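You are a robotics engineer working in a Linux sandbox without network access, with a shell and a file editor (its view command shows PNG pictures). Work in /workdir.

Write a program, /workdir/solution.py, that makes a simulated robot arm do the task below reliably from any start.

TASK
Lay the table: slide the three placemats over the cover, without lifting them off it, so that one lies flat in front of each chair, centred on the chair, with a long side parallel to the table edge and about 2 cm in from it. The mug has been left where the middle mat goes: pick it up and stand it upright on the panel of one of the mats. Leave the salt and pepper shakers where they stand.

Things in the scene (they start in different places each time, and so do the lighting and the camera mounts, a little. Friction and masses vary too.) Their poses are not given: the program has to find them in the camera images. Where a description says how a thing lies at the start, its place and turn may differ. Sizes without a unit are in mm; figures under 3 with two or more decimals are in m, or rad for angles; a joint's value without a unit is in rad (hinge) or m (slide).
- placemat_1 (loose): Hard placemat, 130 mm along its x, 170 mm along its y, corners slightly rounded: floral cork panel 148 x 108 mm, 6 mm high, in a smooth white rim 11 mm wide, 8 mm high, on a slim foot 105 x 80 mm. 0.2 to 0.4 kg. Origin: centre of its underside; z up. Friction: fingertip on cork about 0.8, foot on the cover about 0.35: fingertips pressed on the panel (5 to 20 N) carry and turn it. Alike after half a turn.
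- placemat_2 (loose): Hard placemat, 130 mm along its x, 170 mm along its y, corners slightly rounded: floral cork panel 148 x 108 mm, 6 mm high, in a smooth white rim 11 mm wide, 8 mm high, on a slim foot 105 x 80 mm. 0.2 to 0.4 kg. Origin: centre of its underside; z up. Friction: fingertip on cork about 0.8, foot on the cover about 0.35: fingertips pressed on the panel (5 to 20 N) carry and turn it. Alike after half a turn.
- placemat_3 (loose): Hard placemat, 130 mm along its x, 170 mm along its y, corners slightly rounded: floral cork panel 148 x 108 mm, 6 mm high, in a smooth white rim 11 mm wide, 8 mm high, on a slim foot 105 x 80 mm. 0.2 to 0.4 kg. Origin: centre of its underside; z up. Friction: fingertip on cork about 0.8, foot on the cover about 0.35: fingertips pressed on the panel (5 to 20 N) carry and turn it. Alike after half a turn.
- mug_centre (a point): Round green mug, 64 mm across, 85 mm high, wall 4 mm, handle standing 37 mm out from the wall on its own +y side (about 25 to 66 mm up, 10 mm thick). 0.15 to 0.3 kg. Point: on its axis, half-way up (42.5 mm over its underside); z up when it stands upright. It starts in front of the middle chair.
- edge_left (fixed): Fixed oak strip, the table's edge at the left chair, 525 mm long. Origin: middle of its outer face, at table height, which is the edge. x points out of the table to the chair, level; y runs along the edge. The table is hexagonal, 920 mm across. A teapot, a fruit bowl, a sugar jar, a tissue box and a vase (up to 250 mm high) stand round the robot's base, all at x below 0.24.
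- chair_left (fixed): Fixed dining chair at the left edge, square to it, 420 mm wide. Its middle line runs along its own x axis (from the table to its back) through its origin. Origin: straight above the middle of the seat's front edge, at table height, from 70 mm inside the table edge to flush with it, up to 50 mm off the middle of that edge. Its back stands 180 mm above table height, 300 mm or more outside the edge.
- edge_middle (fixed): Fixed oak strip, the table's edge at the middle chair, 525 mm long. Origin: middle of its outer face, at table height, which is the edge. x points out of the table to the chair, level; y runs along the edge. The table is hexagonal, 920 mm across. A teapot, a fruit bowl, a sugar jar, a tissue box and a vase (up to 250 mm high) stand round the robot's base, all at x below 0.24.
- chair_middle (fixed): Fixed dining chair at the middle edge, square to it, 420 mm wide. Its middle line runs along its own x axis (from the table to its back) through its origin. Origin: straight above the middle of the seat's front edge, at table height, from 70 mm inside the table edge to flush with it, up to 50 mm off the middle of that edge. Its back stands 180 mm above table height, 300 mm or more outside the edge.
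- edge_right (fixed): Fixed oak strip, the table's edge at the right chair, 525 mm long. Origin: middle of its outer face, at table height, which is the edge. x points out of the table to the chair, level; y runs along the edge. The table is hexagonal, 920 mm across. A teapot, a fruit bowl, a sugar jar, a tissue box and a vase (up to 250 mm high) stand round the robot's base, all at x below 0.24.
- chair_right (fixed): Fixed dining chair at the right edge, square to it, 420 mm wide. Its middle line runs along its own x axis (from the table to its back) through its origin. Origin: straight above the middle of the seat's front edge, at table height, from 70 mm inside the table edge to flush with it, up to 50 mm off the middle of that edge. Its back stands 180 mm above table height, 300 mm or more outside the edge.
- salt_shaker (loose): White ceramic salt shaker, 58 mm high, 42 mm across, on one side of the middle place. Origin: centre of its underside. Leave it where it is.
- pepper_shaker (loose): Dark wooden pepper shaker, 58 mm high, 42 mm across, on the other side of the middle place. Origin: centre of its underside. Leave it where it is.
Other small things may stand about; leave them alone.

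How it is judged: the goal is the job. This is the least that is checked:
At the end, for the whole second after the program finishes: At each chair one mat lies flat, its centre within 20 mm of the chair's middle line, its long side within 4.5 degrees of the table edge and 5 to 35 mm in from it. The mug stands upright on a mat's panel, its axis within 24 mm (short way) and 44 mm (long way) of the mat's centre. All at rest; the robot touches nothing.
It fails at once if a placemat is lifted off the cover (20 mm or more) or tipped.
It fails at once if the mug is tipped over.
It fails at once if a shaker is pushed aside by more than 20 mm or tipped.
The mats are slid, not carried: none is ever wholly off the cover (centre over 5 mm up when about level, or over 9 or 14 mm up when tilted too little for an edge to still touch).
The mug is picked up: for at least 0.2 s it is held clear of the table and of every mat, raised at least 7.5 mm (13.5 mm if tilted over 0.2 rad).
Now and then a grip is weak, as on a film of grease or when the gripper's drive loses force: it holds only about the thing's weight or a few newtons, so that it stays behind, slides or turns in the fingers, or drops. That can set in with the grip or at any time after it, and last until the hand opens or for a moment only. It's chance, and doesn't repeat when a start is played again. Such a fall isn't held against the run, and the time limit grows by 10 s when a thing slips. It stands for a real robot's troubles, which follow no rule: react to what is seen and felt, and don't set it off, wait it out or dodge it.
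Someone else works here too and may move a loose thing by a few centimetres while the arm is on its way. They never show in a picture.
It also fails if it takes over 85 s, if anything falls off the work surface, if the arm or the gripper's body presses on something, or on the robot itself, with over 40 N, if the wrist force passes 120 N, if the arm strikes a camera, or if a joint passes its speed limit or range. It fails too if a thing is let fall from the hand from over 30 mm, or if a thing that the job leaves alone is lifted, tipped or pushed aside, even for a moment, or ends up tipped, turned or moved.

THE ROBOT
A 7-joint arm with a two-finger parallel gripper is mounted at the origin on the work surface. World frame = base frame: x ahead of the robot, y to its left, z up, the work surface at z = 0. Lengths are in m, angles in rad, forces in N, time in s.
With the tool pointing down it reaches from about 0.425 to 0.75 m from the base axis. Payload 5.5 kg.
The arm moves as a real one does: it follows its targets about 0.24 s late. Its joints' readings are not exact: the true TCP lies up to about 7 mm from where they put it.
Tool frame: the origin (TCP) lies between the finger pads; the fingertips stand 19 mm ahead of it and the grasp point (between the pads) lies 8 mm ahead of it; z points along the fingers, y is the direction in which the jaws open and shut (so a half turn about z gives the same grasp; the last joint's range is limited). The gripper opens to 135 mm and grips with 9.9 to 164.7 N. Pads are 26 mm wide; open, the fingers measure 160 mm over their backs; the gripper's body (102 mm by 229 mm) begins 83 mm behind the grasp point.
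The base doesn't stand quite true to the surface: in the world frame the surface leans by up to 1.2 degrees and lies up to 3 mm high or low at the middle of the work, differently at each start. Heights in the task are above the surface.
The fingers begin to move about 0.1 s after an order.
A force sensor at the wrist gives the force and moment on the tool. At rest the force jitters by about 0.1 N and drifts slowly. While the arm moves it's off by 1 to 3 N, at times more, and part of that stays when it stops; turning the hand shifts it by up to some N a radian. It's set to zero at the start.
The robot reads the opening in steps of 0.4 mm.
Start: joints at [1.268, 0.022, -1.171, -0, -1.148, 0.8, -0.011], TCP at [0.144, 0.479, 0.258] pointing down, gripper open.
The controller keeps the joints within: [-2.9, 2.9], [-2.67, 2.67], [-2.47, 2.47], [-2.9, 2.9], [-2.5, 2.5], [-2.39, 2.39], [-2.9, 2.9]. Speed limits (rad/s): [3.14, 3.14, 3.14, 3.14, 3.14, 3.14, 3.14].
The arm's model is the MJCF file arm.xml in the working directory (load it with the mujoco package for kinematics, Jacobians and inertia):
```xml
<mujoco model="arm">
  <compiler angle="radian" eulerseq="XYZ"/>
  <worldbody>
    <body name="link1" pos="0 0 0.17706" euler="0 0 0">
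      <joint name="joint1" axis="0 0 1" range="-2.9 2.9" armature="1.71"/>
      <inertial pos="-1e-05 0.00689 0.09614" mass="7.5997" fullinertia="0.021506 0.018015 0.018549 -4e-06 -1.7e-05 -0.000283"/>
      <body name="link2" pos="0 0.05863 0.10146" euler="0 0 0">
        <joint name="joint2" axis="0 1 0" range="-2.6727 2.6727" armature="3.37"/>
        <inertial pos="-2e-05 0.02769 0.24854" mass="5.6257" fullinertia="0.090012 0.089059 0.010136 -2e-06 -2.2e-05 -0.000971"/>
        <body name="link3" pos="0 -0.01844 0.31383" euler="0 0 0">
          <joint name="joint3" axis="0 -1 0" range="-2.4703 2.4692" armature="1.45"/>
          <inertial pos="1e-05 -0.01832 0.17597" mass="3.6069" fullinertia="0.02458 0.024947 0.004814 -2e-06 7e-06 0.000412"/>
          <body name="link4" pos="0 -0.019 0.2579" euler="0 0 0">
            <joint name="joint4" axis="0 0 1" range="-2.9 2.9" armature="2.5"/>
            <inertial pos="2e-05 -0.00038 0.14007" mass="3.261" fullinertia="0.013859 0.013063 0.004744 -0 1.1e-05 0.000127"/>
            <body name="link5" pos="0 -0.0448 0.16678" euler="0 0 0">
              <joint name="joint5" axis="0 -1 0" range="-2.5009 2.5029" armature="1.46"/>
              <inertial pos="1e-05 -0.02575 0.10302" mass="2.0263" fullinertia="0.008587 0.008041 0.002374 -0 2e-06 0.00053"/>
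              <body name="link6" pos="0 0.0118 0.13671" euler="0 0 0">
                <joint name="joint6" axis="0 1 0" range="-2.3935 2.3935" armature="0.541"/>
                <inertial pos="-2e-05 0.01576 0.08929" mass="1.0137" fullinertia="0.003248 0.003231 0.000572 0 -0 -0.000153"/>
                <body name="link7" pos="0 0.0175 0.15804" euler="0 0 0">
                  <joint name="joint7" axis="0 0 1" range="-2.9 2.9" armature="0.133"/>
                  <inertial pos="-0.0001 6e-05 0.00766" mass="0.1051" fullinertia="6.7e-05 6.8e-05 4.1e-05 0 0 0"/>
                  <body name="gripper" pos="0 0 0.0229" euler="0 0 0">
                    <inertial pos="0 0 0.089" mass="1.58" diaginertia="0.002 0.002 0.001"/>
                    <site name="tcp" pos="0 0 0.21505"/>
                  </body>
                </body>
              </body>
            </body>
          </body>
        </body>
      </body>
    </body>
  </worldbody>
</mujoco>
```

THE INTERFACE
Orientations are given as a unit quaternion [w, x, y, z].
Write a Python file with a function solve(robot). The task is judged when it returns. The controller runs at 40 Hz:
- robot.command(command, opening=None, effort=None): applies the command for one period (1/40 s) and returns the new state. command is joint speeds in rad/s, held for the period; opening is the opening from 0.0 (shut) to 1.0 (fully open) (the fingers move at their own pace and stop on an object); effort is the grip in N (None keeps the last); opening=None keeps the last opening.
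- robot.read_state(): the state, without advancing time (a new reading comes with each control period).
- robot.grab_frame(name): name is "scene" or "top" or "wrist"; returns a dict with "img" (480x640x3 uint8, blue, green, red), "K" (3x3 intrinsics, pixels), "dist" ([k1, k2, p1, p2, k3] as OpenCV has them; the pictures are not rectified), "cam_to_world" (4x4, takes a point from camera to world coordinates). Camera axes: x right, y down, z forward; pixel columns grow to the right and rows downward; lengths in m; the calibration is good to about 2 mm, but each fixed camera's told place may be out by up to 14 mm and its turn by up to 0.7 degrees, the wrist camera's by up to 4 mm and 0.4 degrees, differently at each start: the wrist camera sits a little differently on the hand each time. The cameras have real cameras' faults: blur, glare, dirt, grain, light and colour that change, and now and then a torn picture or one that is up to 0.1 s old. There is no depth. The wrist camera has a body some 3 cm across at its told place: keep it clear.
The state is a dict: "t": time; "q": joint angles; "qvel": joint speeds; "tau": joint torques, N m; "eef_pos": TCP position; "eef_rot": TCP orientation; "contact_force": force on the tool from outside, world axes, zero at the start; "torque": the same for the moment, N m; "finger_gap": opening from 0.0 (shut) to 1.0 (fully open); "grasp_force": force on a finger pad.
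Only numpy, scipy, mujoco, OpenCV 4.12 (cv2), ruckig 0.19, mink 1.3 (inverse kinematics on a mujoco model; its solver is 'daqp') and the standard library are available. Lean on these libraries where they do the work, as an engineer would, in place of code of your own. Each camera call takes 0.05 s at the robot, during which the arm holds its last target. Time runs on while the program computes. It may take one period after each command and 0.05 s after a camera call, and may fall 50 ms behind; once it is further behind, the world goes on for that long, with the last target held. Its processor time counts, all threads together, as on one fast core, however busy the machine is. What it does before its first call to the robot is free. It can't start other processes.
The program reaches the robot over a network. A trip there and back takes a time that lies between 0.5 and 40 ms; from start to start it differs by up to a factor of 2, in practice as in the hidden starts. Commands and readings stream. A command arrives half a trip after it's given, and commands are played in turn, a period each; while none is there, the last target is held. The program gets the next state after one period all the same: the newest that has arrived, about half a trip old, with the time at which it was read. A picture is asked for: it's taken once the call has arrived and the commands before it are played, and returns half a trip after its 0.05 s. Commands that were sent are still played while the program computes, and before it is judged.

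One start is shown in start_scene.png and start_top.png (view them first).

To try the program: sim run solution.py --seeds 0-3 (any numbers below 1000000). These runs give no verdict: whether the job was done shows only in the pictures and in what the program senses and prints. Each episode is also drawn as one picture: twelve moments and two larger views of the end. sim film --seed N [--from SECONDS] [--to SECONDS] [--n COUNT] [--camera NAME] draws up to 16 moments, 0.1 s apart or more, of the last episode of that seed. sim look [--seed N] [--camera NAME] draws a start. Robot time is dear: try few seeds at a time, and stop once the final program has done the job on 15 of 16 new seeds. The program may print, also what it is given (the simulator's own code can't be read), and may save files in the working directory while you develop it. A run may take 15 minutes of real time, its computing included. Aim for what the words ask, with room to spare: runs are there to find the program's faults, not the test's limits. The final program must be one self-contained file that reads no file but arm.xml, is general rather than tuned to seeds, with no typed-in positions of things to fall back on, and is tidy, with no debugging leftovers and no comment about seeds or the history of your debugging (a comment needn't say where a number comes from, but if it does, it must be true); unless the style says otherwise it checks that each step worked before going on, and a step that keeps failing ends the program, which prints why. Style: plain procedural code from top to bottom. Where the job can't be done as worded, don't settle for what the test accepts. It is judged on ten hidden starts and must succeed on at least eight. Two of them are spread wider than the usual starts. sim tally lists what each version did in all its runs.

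View /workdir/start_scene.png

View /workdir/start_top.png

```bash
cd /workdir; ls -la; sim --help; sim run --help; sim look --help; sim film --help; nproc; python -V; pip list 2>/dev/null
```

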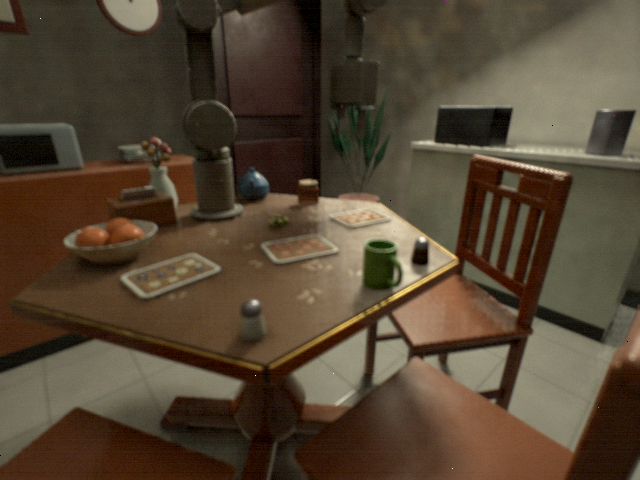

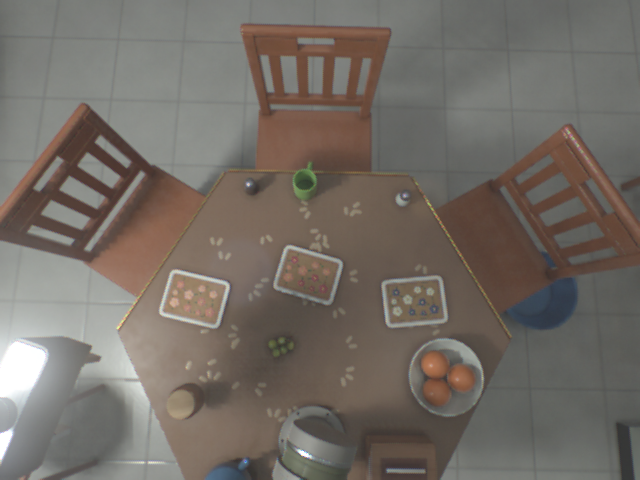

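```text
total 808
drwxr-xr-x  3 agent agent   4096 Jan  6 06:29 .
drwxr-xr-x 23 root  root    4096 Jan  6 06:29 ..
-rw-r--r--  1 agent agent   2418 Jan  1  1970 arm.xml
drwxr-xr-x  2 agent agent   4096 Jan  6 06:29 pics
-rw-r--r--  1 agent agent 486423 Jan  1  1970 start_scene.png
-rw-r--r--  1 agent agent 320739 Jan  1  1970 start_top.png
usage: sim [-h] {run,look,film,tally} ...

positional arguments:
  {run,look,film,tally}

options:
  -h, --help            show this help message and exit
usage: sim run [-h] [--seeds SEEDS] [--film] program

positional arguments:
  program

options:
  -h, --help     show this help message and exit
  --seeds SEEDS
  --film
usage: sim look [-h] [--seed SEED] [--camera CAMERA]

options:
  -h, --help       show this help message and exit
  --seed SEED
  --camera CAMERA
usage: sim film [-h] [--seed SEED] [--from START] [--to STOP] [--n N]
                [--camera CAMERA]

options:
  -h, --help       show this help message and exit
  --seed SEED
  --from START
  --to STOP
  --n N
  --camera CAMERA
4
Python 3.13.15
```

```bash
cd /workdir; for s in 0 1 2 3 4 5; do sim look --seed $s --camera top; done; sim look --seed 0 --camera wrist; sim look --seed 1; ls pics; sim tally
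```

```text
picture: /workdir/pics/look_1.png
picture: /workdir/pics/look_2.png
picture: /workdir/pics/look_3.png
picture: /workdir/pics/look_4.png
picture: /workdir/pics/look_5.png
picture: /workdir/pics/look_6.png
picture: /workdir/pics/look_7.png
picture: /workdir/pics/look_8.png
look_1.png
look_2.png
look_3.png
look_4.png
look_5.png
look_6.png
look_7.png
look_8.png
no runs yet
```

```bash
cd /workdir; mkdir -p dev; python -c "
import cv2,numpy as np
I=[cv2.imread(f'pics/look_{i}.png') for i in range(1,9)]
print([i.shape for i in I])
cv2.imwrite('dev/m.png',np.vstack([np.hstack(I[0:2]),np.hstack(I[2:4]),np.hstack(I[4:6])]))"
```

View /workdir/dev/m.png

View /workdir/pics/look_7.png

```text
[(480, 640, 3), (480, 640, 3), (480, 640, 3), (480, 640, 3), (480, 640, 3), (480, 640, 3), (480, 640, 3), (480, 640, 3)]
```

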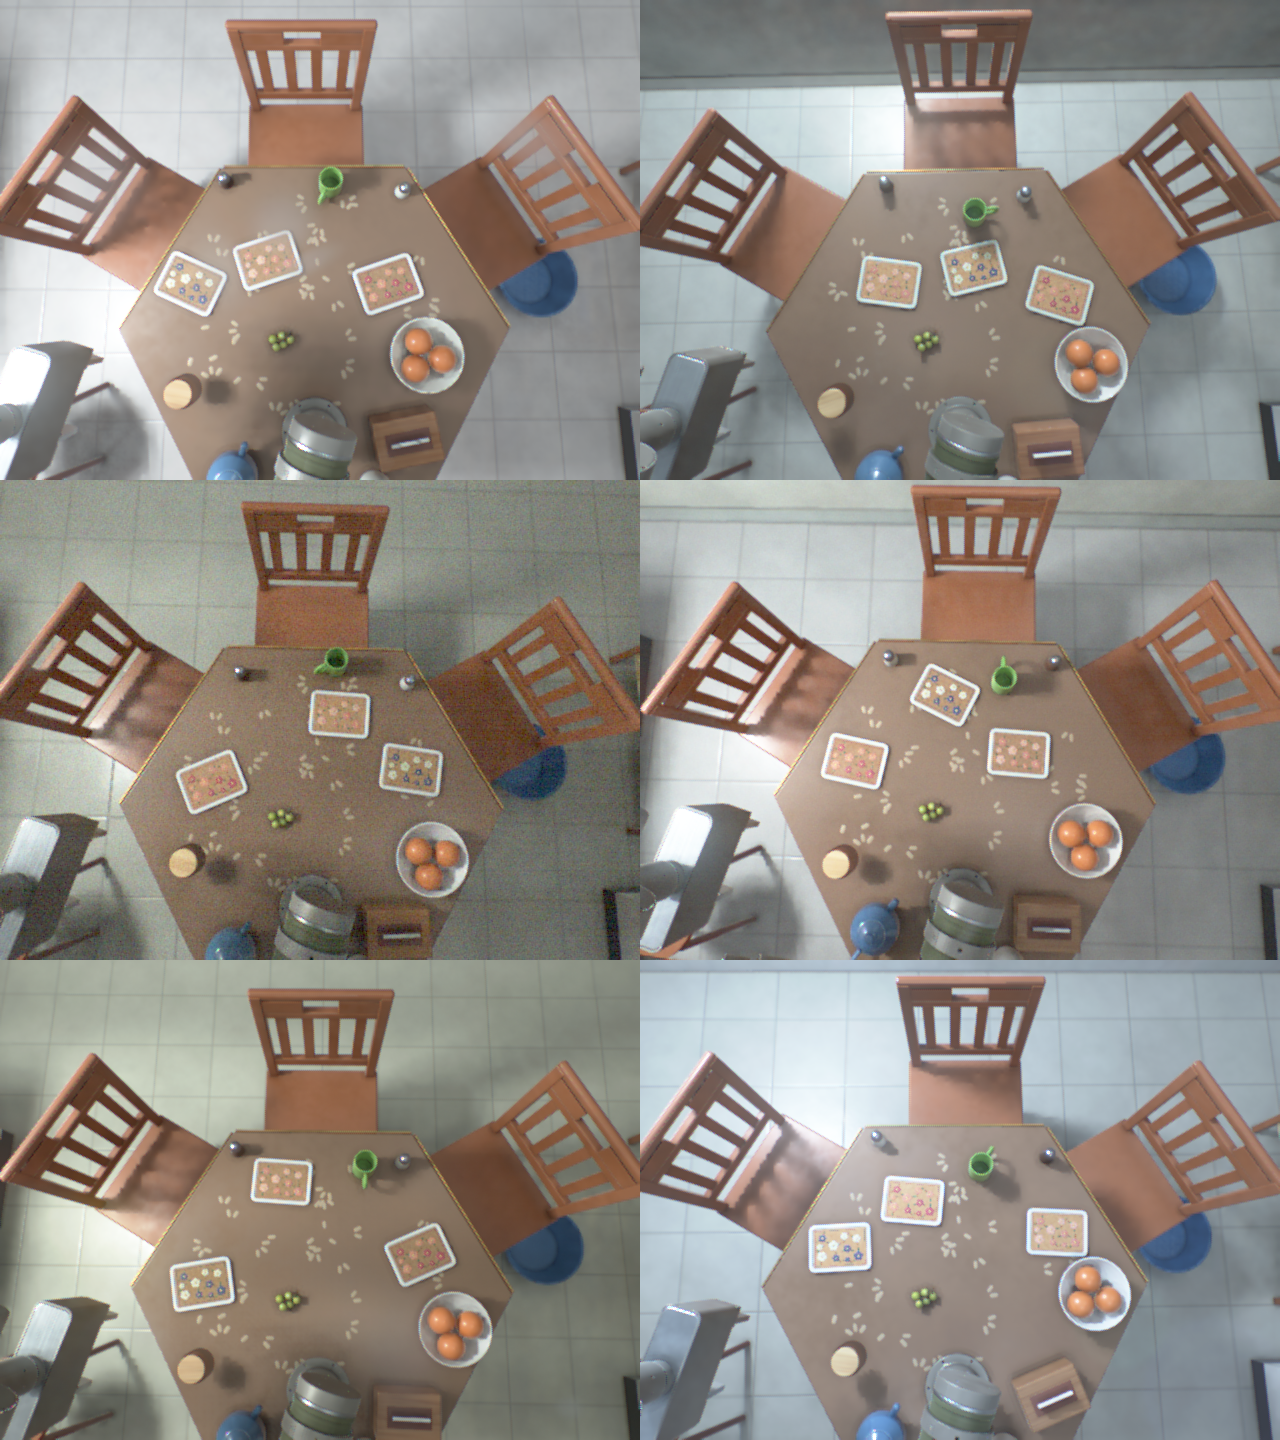

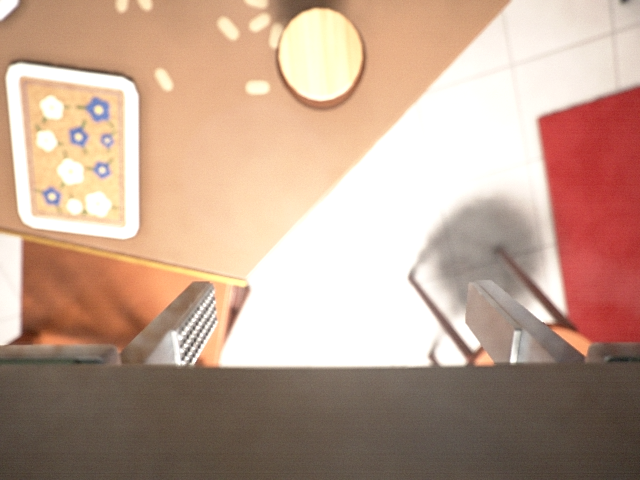

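```bash
cd /workdir; cat > dev/cap.py <<'E'
import numpy as np, pickle, time
def solve(robot):
    s=robot.read_state(); print(s)
    D={'state':s}
    for n,k in (('top',4),('scene',2),('wrist',1)):
        D[n]=[robot.grab_frame(n) for _ in range(k)]
        f=D[n][0]; print(n,f.keys(),np.round(f['K'],1).tolist(),f['dist'],np.round(f['cam_to_world'],3).tolist())
    print(robot.read_state()['t'])
    pickle.dump(D,open(f'dev/cap_{time.time():.3f}.pkl','wb'))
E
time sim run dev/cap.py --seeds 0-1; ls dev
```

```text
seed 0: ran (1.7 s)
  peaks (forces smoothed over 0.04 s; joint_speed as a share of its limit): {'wrist_N': 0.06, 'joint_speed': 0.0}
  printed:
    {'t': 0.0, 'q': array([ 1.26759753e+00,  2.29774993e-02, -1.17156200e+00,  7.57352892e-05,
           -1.14814895e+00,  8.00191512e-01, -1.13927813e-02]), 'qvel': array([-1.30723858e-03, -5.93870396e-04, -1.09808129e-03, -7.59169995e-05,
            1.00849394e-03,  2.52722965e-03,  1.86588825e-04]), 'tau': array([-1.41783877e-01, -4.07896100e+01,  4.72285338e+01, -1.72507771e+00,
            4.06716440e+00, -1.80436803e-02,  3.73290346e-02]), 'eef_pos': array([0.14371331, 0.47855822, 0.25696737]), 'eef_rot': array([-5.41495442e-04, -5.96801492e-01,  8.02388661e-01, -3.49725903e-04]), 'contact_force': array([0., 0., 0.]), 'torque': array([-0.00292087, -0.00188933, -0.00439346]), 'grasp_force': 0.0, 'finger_gap': 0.9998668245042911}
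    top dict_keys(['img', 'K', 'dist', 'cam_to_world']) [[427.6, 0.0, 318.2], [0.0, 427.6, 239.3], [0.0, 0.0, 1.0]] [0. 0. 0. 0. 0.] [[-0.013, -0.987, 0.16, 0.324], [-1.0, 0.014, 0.008, -0.021], [-0.01, -0.16, -0.987, 1.189], [0.0, 0.0, 0.0, 1.0]]
    scene dict_keys(['img', 'K', 'dist', 'cam_to_world']) [[330.3, 0.0, 319.5], [0.0, 330.3, 239.5], [0.0, 0.0, 1.0]] [-0.0033  0.0014  0.      0.      0.    ] [[0.648, 0.301, -0.7, 1.02], [0.762, -0.241, 0.601, -0.454], [0.013, -0.923, -0.386, 0.353], [0.0, 0.0, 0.0, 1.0]]
    wrist dict_keys(['img', 'K', 'dist', 'cam_to_world']) [[387.4, 0.0, 329.2], [0.0, 386.8, 243.2], [0.0, 0.0, 1.0]] [-0.05678  0.06827 -0.00022  0.00083 -0.02181] [[-0.958, 0.278, 0.076, 0.124], [0.288, 0.922, 0.258, 0.396], [0.002, 0.269, -0.963, 0.432], [0.0, 0.0, 0.0, 1.0]]
    0.4
seed 1: ran (1.68 s)
  peaks (forces smoothed over 0.04 s; joint_speed as a share of its limit): {'wrist_N': 0.05, 'joint_speed': 0.0}
  printed:
    {'t': 0.0, 'q': array([ 1.26760991e+00,  2.29784860e-02, -1.17157246e+00,  7.60275311e-05,
           -1.14815660e+00,  8.00210157e-01, -1.14020047e-02]), 'qvel': array([-1.21181543e-03, -9.07773421e-05,  1.37412199e-03,  1.16833509e-03,
            7.75302756e-04,  8.70815187e-04,  5.19230587e-04]), 'tau': array([-7.19691554e-01, -5.20820118e+01,  3.96555559e+01, -2.31634658e+00,
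            5.98476849e+00, -8.93510112e-02,  3.68248122e-02]), 'eef_pos': array([0.14370287, 0.47854604, 0.25696098]), 'eef_rot': array([-5.56846961e-04, -5.96810193e-01,  8.02382174e-01, -3.60707873e-04]), 'contact_force': array([0., 0., 0.]), 'torque': array([ 0.00433551, -0.00991944,  0.00293477]), 'grasp_force': 0.0, 'finger_gap': 0.9998668245042911}
    top dict_keys(['img', 'K', 'dist', 'cam_to_world']) [[427.6, 0.0, 318.2], [0.0, 427.6, 239.3], [0.0, 0.0, 1.0]] [0. 0. 0. 0. 0.] [[-0.02, -0.988, 0.153, 0.316], [-1.0, 0.021, 0.005, 0.007], [-0.008, -0.153, -0.988, 1.204], [0.0, 0.0, 0.0, 1.0]]
    scene dict_keys(['img', 'K', 'dist', 'cam_to_world']) [[330.3, 0.0, 319.5], [0.0, 330.3, 239.5], [0.0, 0.0, 1.0]] [-0.0033  0.0014  0.      0.      0.    ] [[0.665, 0.253, -0.703, 1.031], [0.747, -0.225, 0.626, -0.469], [0.0, -0.941, -0.338, 0.301], [0.0, 0.0, 0.0, 1.0]]
    wrist dict_keys(['img', 'K', 'dist', 'cam_to_world']) [[387.4, 0.0, 329.2], [0.0, 386.8, 243.2], [0.0, 0.0, 1.0]] [-0.05678  0.06827 -0.00022  0.00083 -0.02181] [[-0.958, 0.278, 0.076, 0.124], [0.288, 0.922, 0.258, 0.396], [0.002, 0.269, -0.963, 0.432], [0.0, 0.0, 0.0, 1.0]]
    0.3833
2 run
cap.py
cap_1799217031.690.pkl
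cap_1799217031.711.pkl
m.png

real	0m4.302s
user	0m0.026s
sys	0m0.000s
```

```bash
cd /workdir; sim run dev/cap.py --seeds 2-15 | grep -E "seed|top "; i=0; for f in $(ls dev/cap_*.pkl); do mv $f dev/c$i.pkl; i=$((i+1)); done
cat > dev/rect.py <<'E'
import pickle,cv2,numpy as np,sys
def rect(f,z,x0=-0.1,x1=1.0,y0=-0.7,y1=0.7,res=0.0015,img=None):
    xs=np.arange(x1,x0,-res); ys=np.arange(y1,y0,-res)
    X,Y=np.meshgrid(xs,ys,indexing='ij'); P=np.stack([X,Y,np.full_like(X,z)],-1).reshape(-1,3)
    T=np.linalg.inv(f['cam_to_world'])
    uv=cv2.projectPoints(P@T[:3,:3].T+T[:3,3],np.zeros(3),np.zeros(3),f['K'],f['dist'])[0].reshape(*X.shape,2).astype(np.float32)
    return cv2.remap(f['img'] if img is None else img,uv,None,cv2.INTER_CUBIC)
if __name__=='__main__':
    D=[pickle.load(open(f'dev/c{i}.pkl','rb')) for i in range(16)]
    I=[cv2.resize(d['top'][0]['img'][:400],None,fx=.75,fy=.75,interpolation=cv2.INTER_AREA) for d in D]
    cv2.imwrite('dev/m.png',np.vstack([np.hstack(I[i:i+4]) for i in range(0,16,4)]))
    cv2.imwrite('dev/r.png',rect(D[0]['top'][0],0,res=0.001))
E
python dev/rect.py
```

View /workdir/dev/m.png

View /workdir/dev/r.png

```text
seed 2: ran (1.68 s)
    top dict_keys(['img', 'K', 'dist', 'cam_to_world']) [[427.6, 0.0, 318.2], [0.0, 427.6, 239.3], [0.0, 0.0, 1.0]] [0. 0. 0. 0. 0.] [[0.013, -0.985, 0.172, 0.311], [-1.0, -0.015, -0.009, 0.002], [0.012, -0.171, -0.985, 1.214], [0.0, 0.0, 0.0, 1.0]]
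seed 3: ran (1.69 s)
    top dict_keys(['img', 'K', 'dist', 'cam_to_world']) [[427.6, 0.0, 318.2], [0.0, 427.6, 239.3], [0.0, 0.0, 1.0]] [0. 0. 0. 0. 0.] [[0.024, -0.988, 0.154, 0.303], [-1.0, -0.022, 0.011, -0.004], [-0.008, -0.155, -0.988, 1.209], [0.0, 0.0, 0.0, 1.0]]
seed 4: ran (1.68 s)
    top dict_keys(['img', 'K', 'dist', 'cam_to_world']) [[427.6, 0.0, 318.2], [0.0, 427.6, 239.3], [0.0, 0.0, 1.0]] [0. 0. 0. 0. 0.] [[0.006, -0.987, 0.159, 0.313], [-1.0, -0.004, 0.012, -0.004], [-0.011, -0.159, -0.987, 1.206], [0.0, 0.0, 0.0, 1.0]]
seed 5: ran (1.7 s)
    top dict_keys(['img', 'K', 'dist', 'cam_to_world']) [[427.6, 0.0, 318.2], [0.0, 427.6, 239.3], [0.0, 0.0, 1.0]] [0. 0. 0. 0. 0.] [[-0.021, -0.987, 0.157, 0.311], [-1.0, 0.021, -0.003, -0.005], [-0.0, -0.157, -0.988, 1.19], [0.0, 0.0, 0.0, 1.0]]
seed 6: ran (1.69 s)
    top dict_keys(['img', 'K', 'dist', 'cam_to_world']) [[427.6, 0.0, 318.2], [0.0, 427.6, 239.3], [0.0, 0.0, 1.0]] [0. 0. 0. 0. 0.] [[0.016, -0.991, 0.134, 0.351], [-1.0, -0.016, -0.002, -0.013], [0.004, -0.134, -0.991, 1.204], [0.0, 0.0, 0.0, 1.0]]
seed 7: ran (1.68 s)
    top dict_keys(['img', 'K', 'dist', 'cam_to_world']) [[427.6, 0.0, 318.2], [0.0, 427.6, 239.3], [0.0, 0.0, 1.0]] [0. 0. 0. 0. 0.] [[0.033, -0.981, 0.189, 0.28], [-0.999, -0.028, 0.033, -0.027], [-0.028, -0.19, -0.981, 1.186], [0.0, 0.0, 0.0, 1.0]]
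seed 8: ran (1.7 s)
    top dict_keys(['img', 'K', 'dist', 'cam_to_world']) [[427.6, 0.0, 318.2], [0.0, 427.6, 239.3], [0.0, 0.0, 1.0]] [0. 0. 0. 0. 0.] [[0.02, -0.99, 0.139, 0.341], [-0.999, -0.024, -0.028, 0.01], [0.031, -0.139, -0.99, 1.205], [0.0, 0.0, 0.0, 1.0]]
seed 9: ran (1.69 s)
    top dict_keys(['img', 'K', 'dist', 'cam_to_world']) [[427.6, 0.0, 318.2], [0.0, 427.6, 239.3], [0.0, 0.0, 1.0]] [0. 0. 0. 0. 0.] [[-0.03, -0.987, 0.159, 0.332], [-1.0, 0.028, -0.013, 0.016], [0.009, -0.159, -0.987, 1.211], [0.0, 0.0, 0.0, 1.0]]
seed 10: ran (1.68 s)
    top dict_keys(['img', 'K', 'dist', 'cam_to_world']) [[427.6, 0.0, 318.2], [0.0, 427.6, 239.3], [0.0, 0.0, 1.0]] [0. 0. 0. 0. 0.] [[0.022, -0.994, 0.108, 0.355], [-1.0, -0.022, 0.006, -0.02], [-0.004, -0.108, -0.994, 1.217], [0.0, 0.0, 0.0, 1.0]]
seed 11: ran (1.7 s)
    top dict_keys(['img', 'K', 'dist', 'cam_to_world']) [[427.6, 0.0, 318.2], [0.0, 427.6, 239.3], [0.0, 0.0, 1.0]] [0. 0. 0. 0. 0.] [[-0.004, -0.986, 0.166, 0.294], [-1.0, 0.005, 0.007, 0.003], [-0.008, -0.166, -0.986, 1.211], [0.0, 0.0, 0.0, 1.0]]
seed 12: ran (1.7 s)
    top dict_keys(['img', 'K', 'dist', 'cam_to_world']) [[427.6, 0.0, 318.2], [0.0, 427.6, 239.3], [0.0, 0.0, 1.0]] [0. 0. 0. 0. 0.] [[0.0, -0.985, 0.172, 0.3], [-1.0, -0.004, -0.021, 0.023], [0.021, -0.172, -0.985, 1.194], [0.0, 0.0, 0.0, 1.0]]
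seed 13: ran (1.71 s)
    top dict_keys(['img', 'K', 'dist', 'cam_to_world']) [[427.6, 0.0, 318.2], [0.0, 427.6, 239.3], [0.0, 0.0, 1.0]] [0. 0. 0. 0. 0.] [[-0.012, -0.991, 0.135, 0.349], [-1.0, 0.013, 0.01, -0.003], [-0.011, -0.135, -0.991, 1.216], [0.0, 0.0, 0.0, 1.0]]
seed 14: ran (1.71 s)
    top dict_keys(['img', 'K', 'dist', 'cam_to_world']) [[427.6, 0.0, 318.2], [0.0, 427.6, 239.3], [0.0, 0.0, 1.0]] [0. 0. 0. 0. 0.] [[0.027, -0.99, 0.139, 0.319], [-0.999, -0.03, -0.015, 0.019], [0.019, -0.138, -0.99, 1.201], [0.0, 0.0, 0.0, 1.0]]
seed 15: ran (1.68 s)
    top dict_keys(['img', 'K', 'dist', 'cam_to_world']) [[427.6, 0.0, 318.2], [0.0, 427.6, 239.3], [0.0, 0.0, 1.0]] [0. 0. 0. 0. 0.] [[0.018, -0.988, 0.155, 0.308], [-1.0, -0.014, 0.025, -0.012], [-0.022, -0.155, -0.988, 1.209], [0.0, 0.0, 0.0, 1.0]]
```

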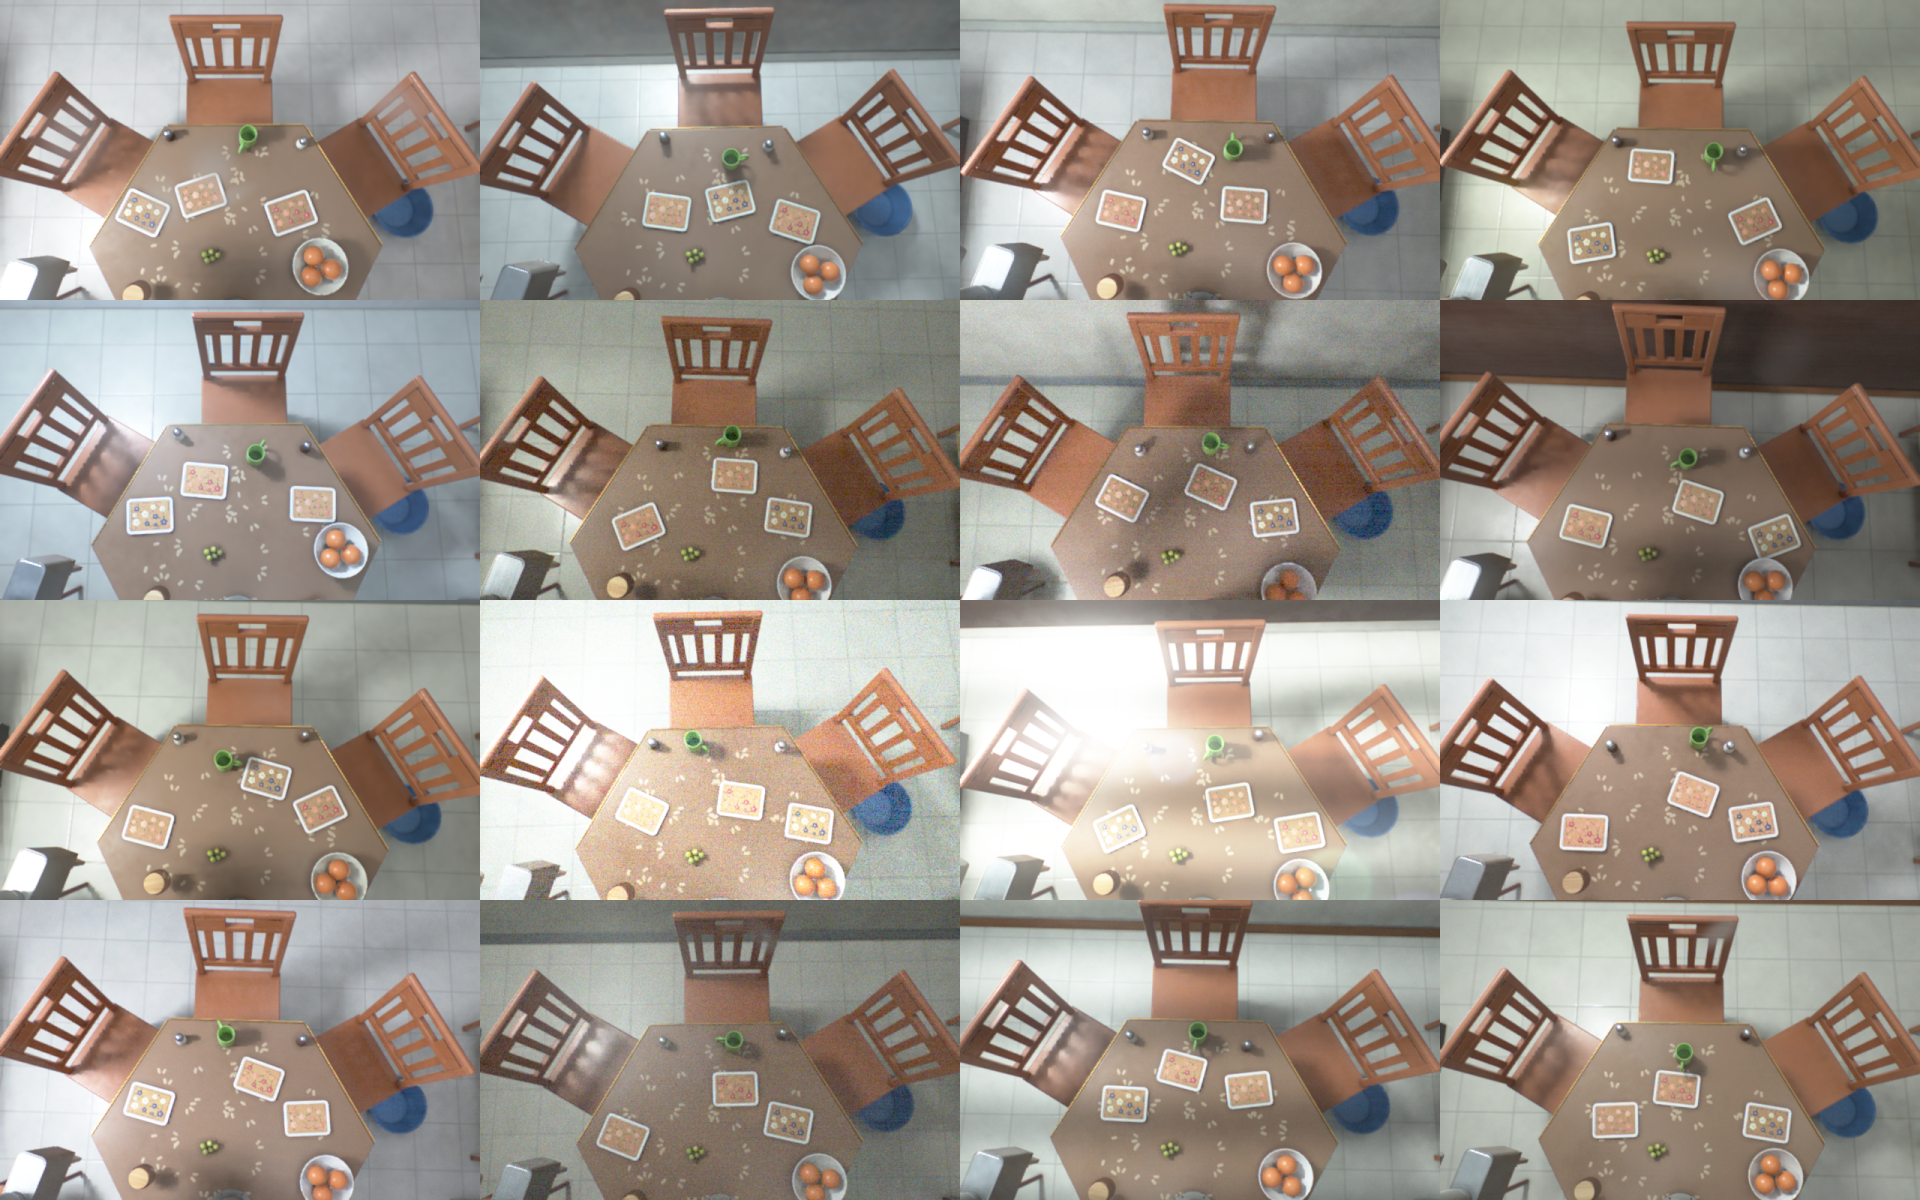

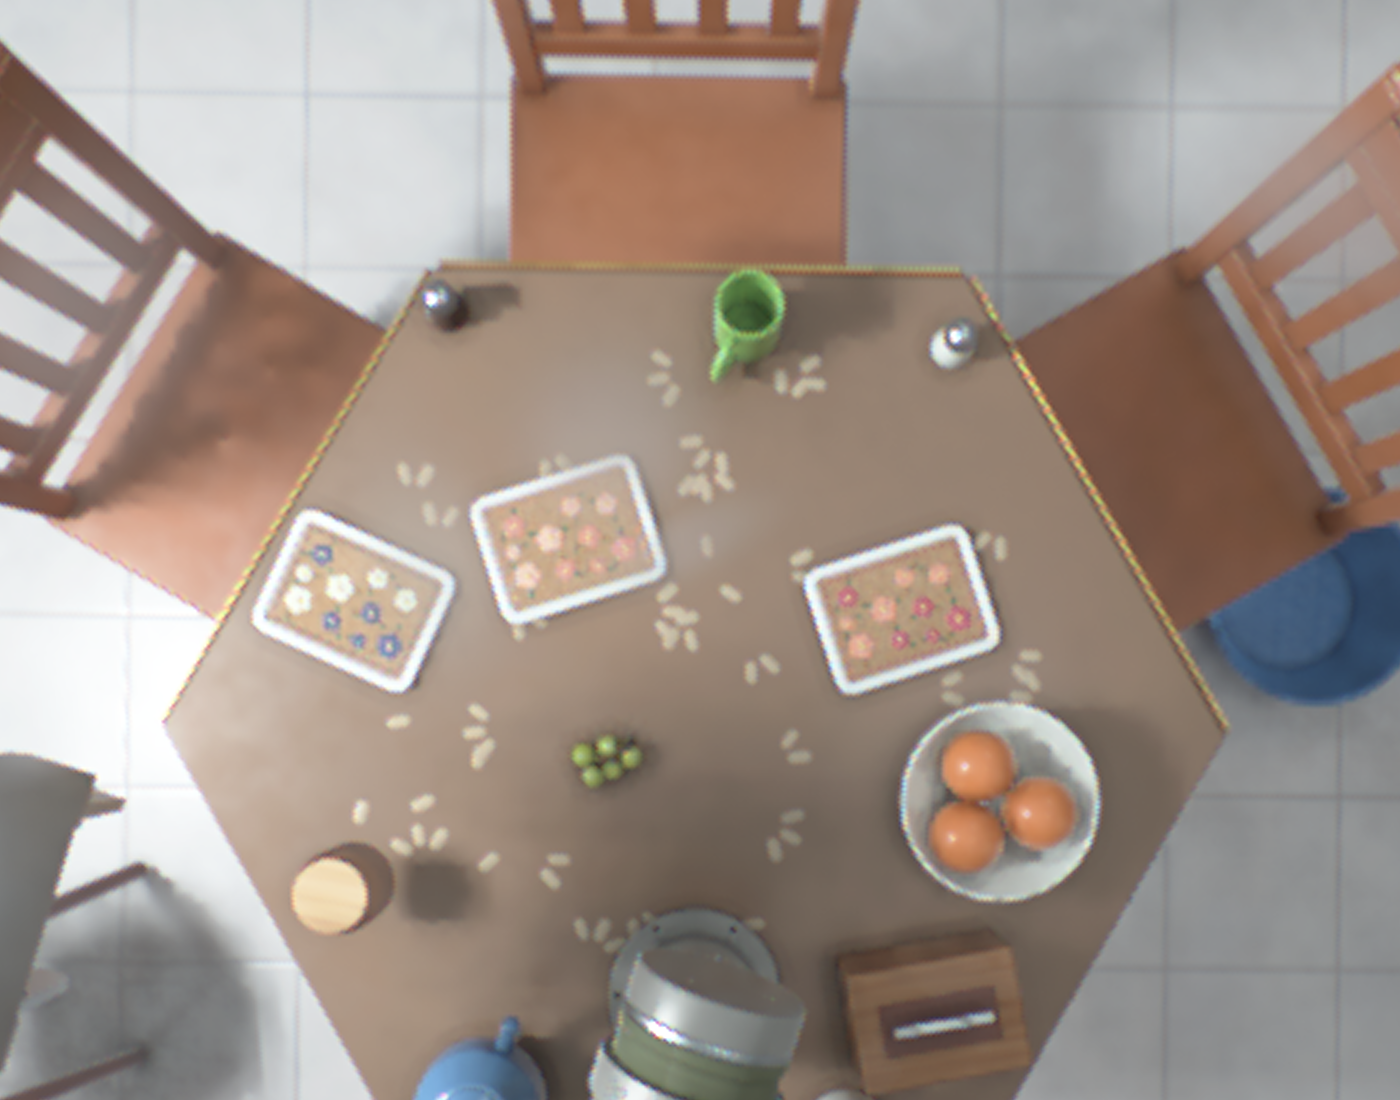

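```bash
cd /workdir; cat > dev/v1.py <<'E'
import pickle,cv2,numpy as np,sys,time
sys.path.insert(0,'dev')
from rect import rect
D=[pickle.load(open(f'dev/c{i}.pkl','rb')) for i in range(16)]
out=[]
for i in (6,9,10,13):
    d=D[i]; img=np.mean([f['img'] for f in d['top']],0).astype(np.uint8)
    r=rect(d['top'][0],0,x0=0.1,x1=0.95,res=0.0015,img=img)
    out.append(r)
cv2.imwrite('dev/r.png',np.vstack([np.hstack(out[:2]),np.hstack(out[2:])]))
cv2.imwrite('dev/m.png',np.vstack([np.hstack([D[i][c][0]['img'] for i in (4,9,10)]) for c in ('wrist','scene')]))
E
python dev/v1.py
```

View /workdir/dev/r.png

View /workdir/dev/m.png

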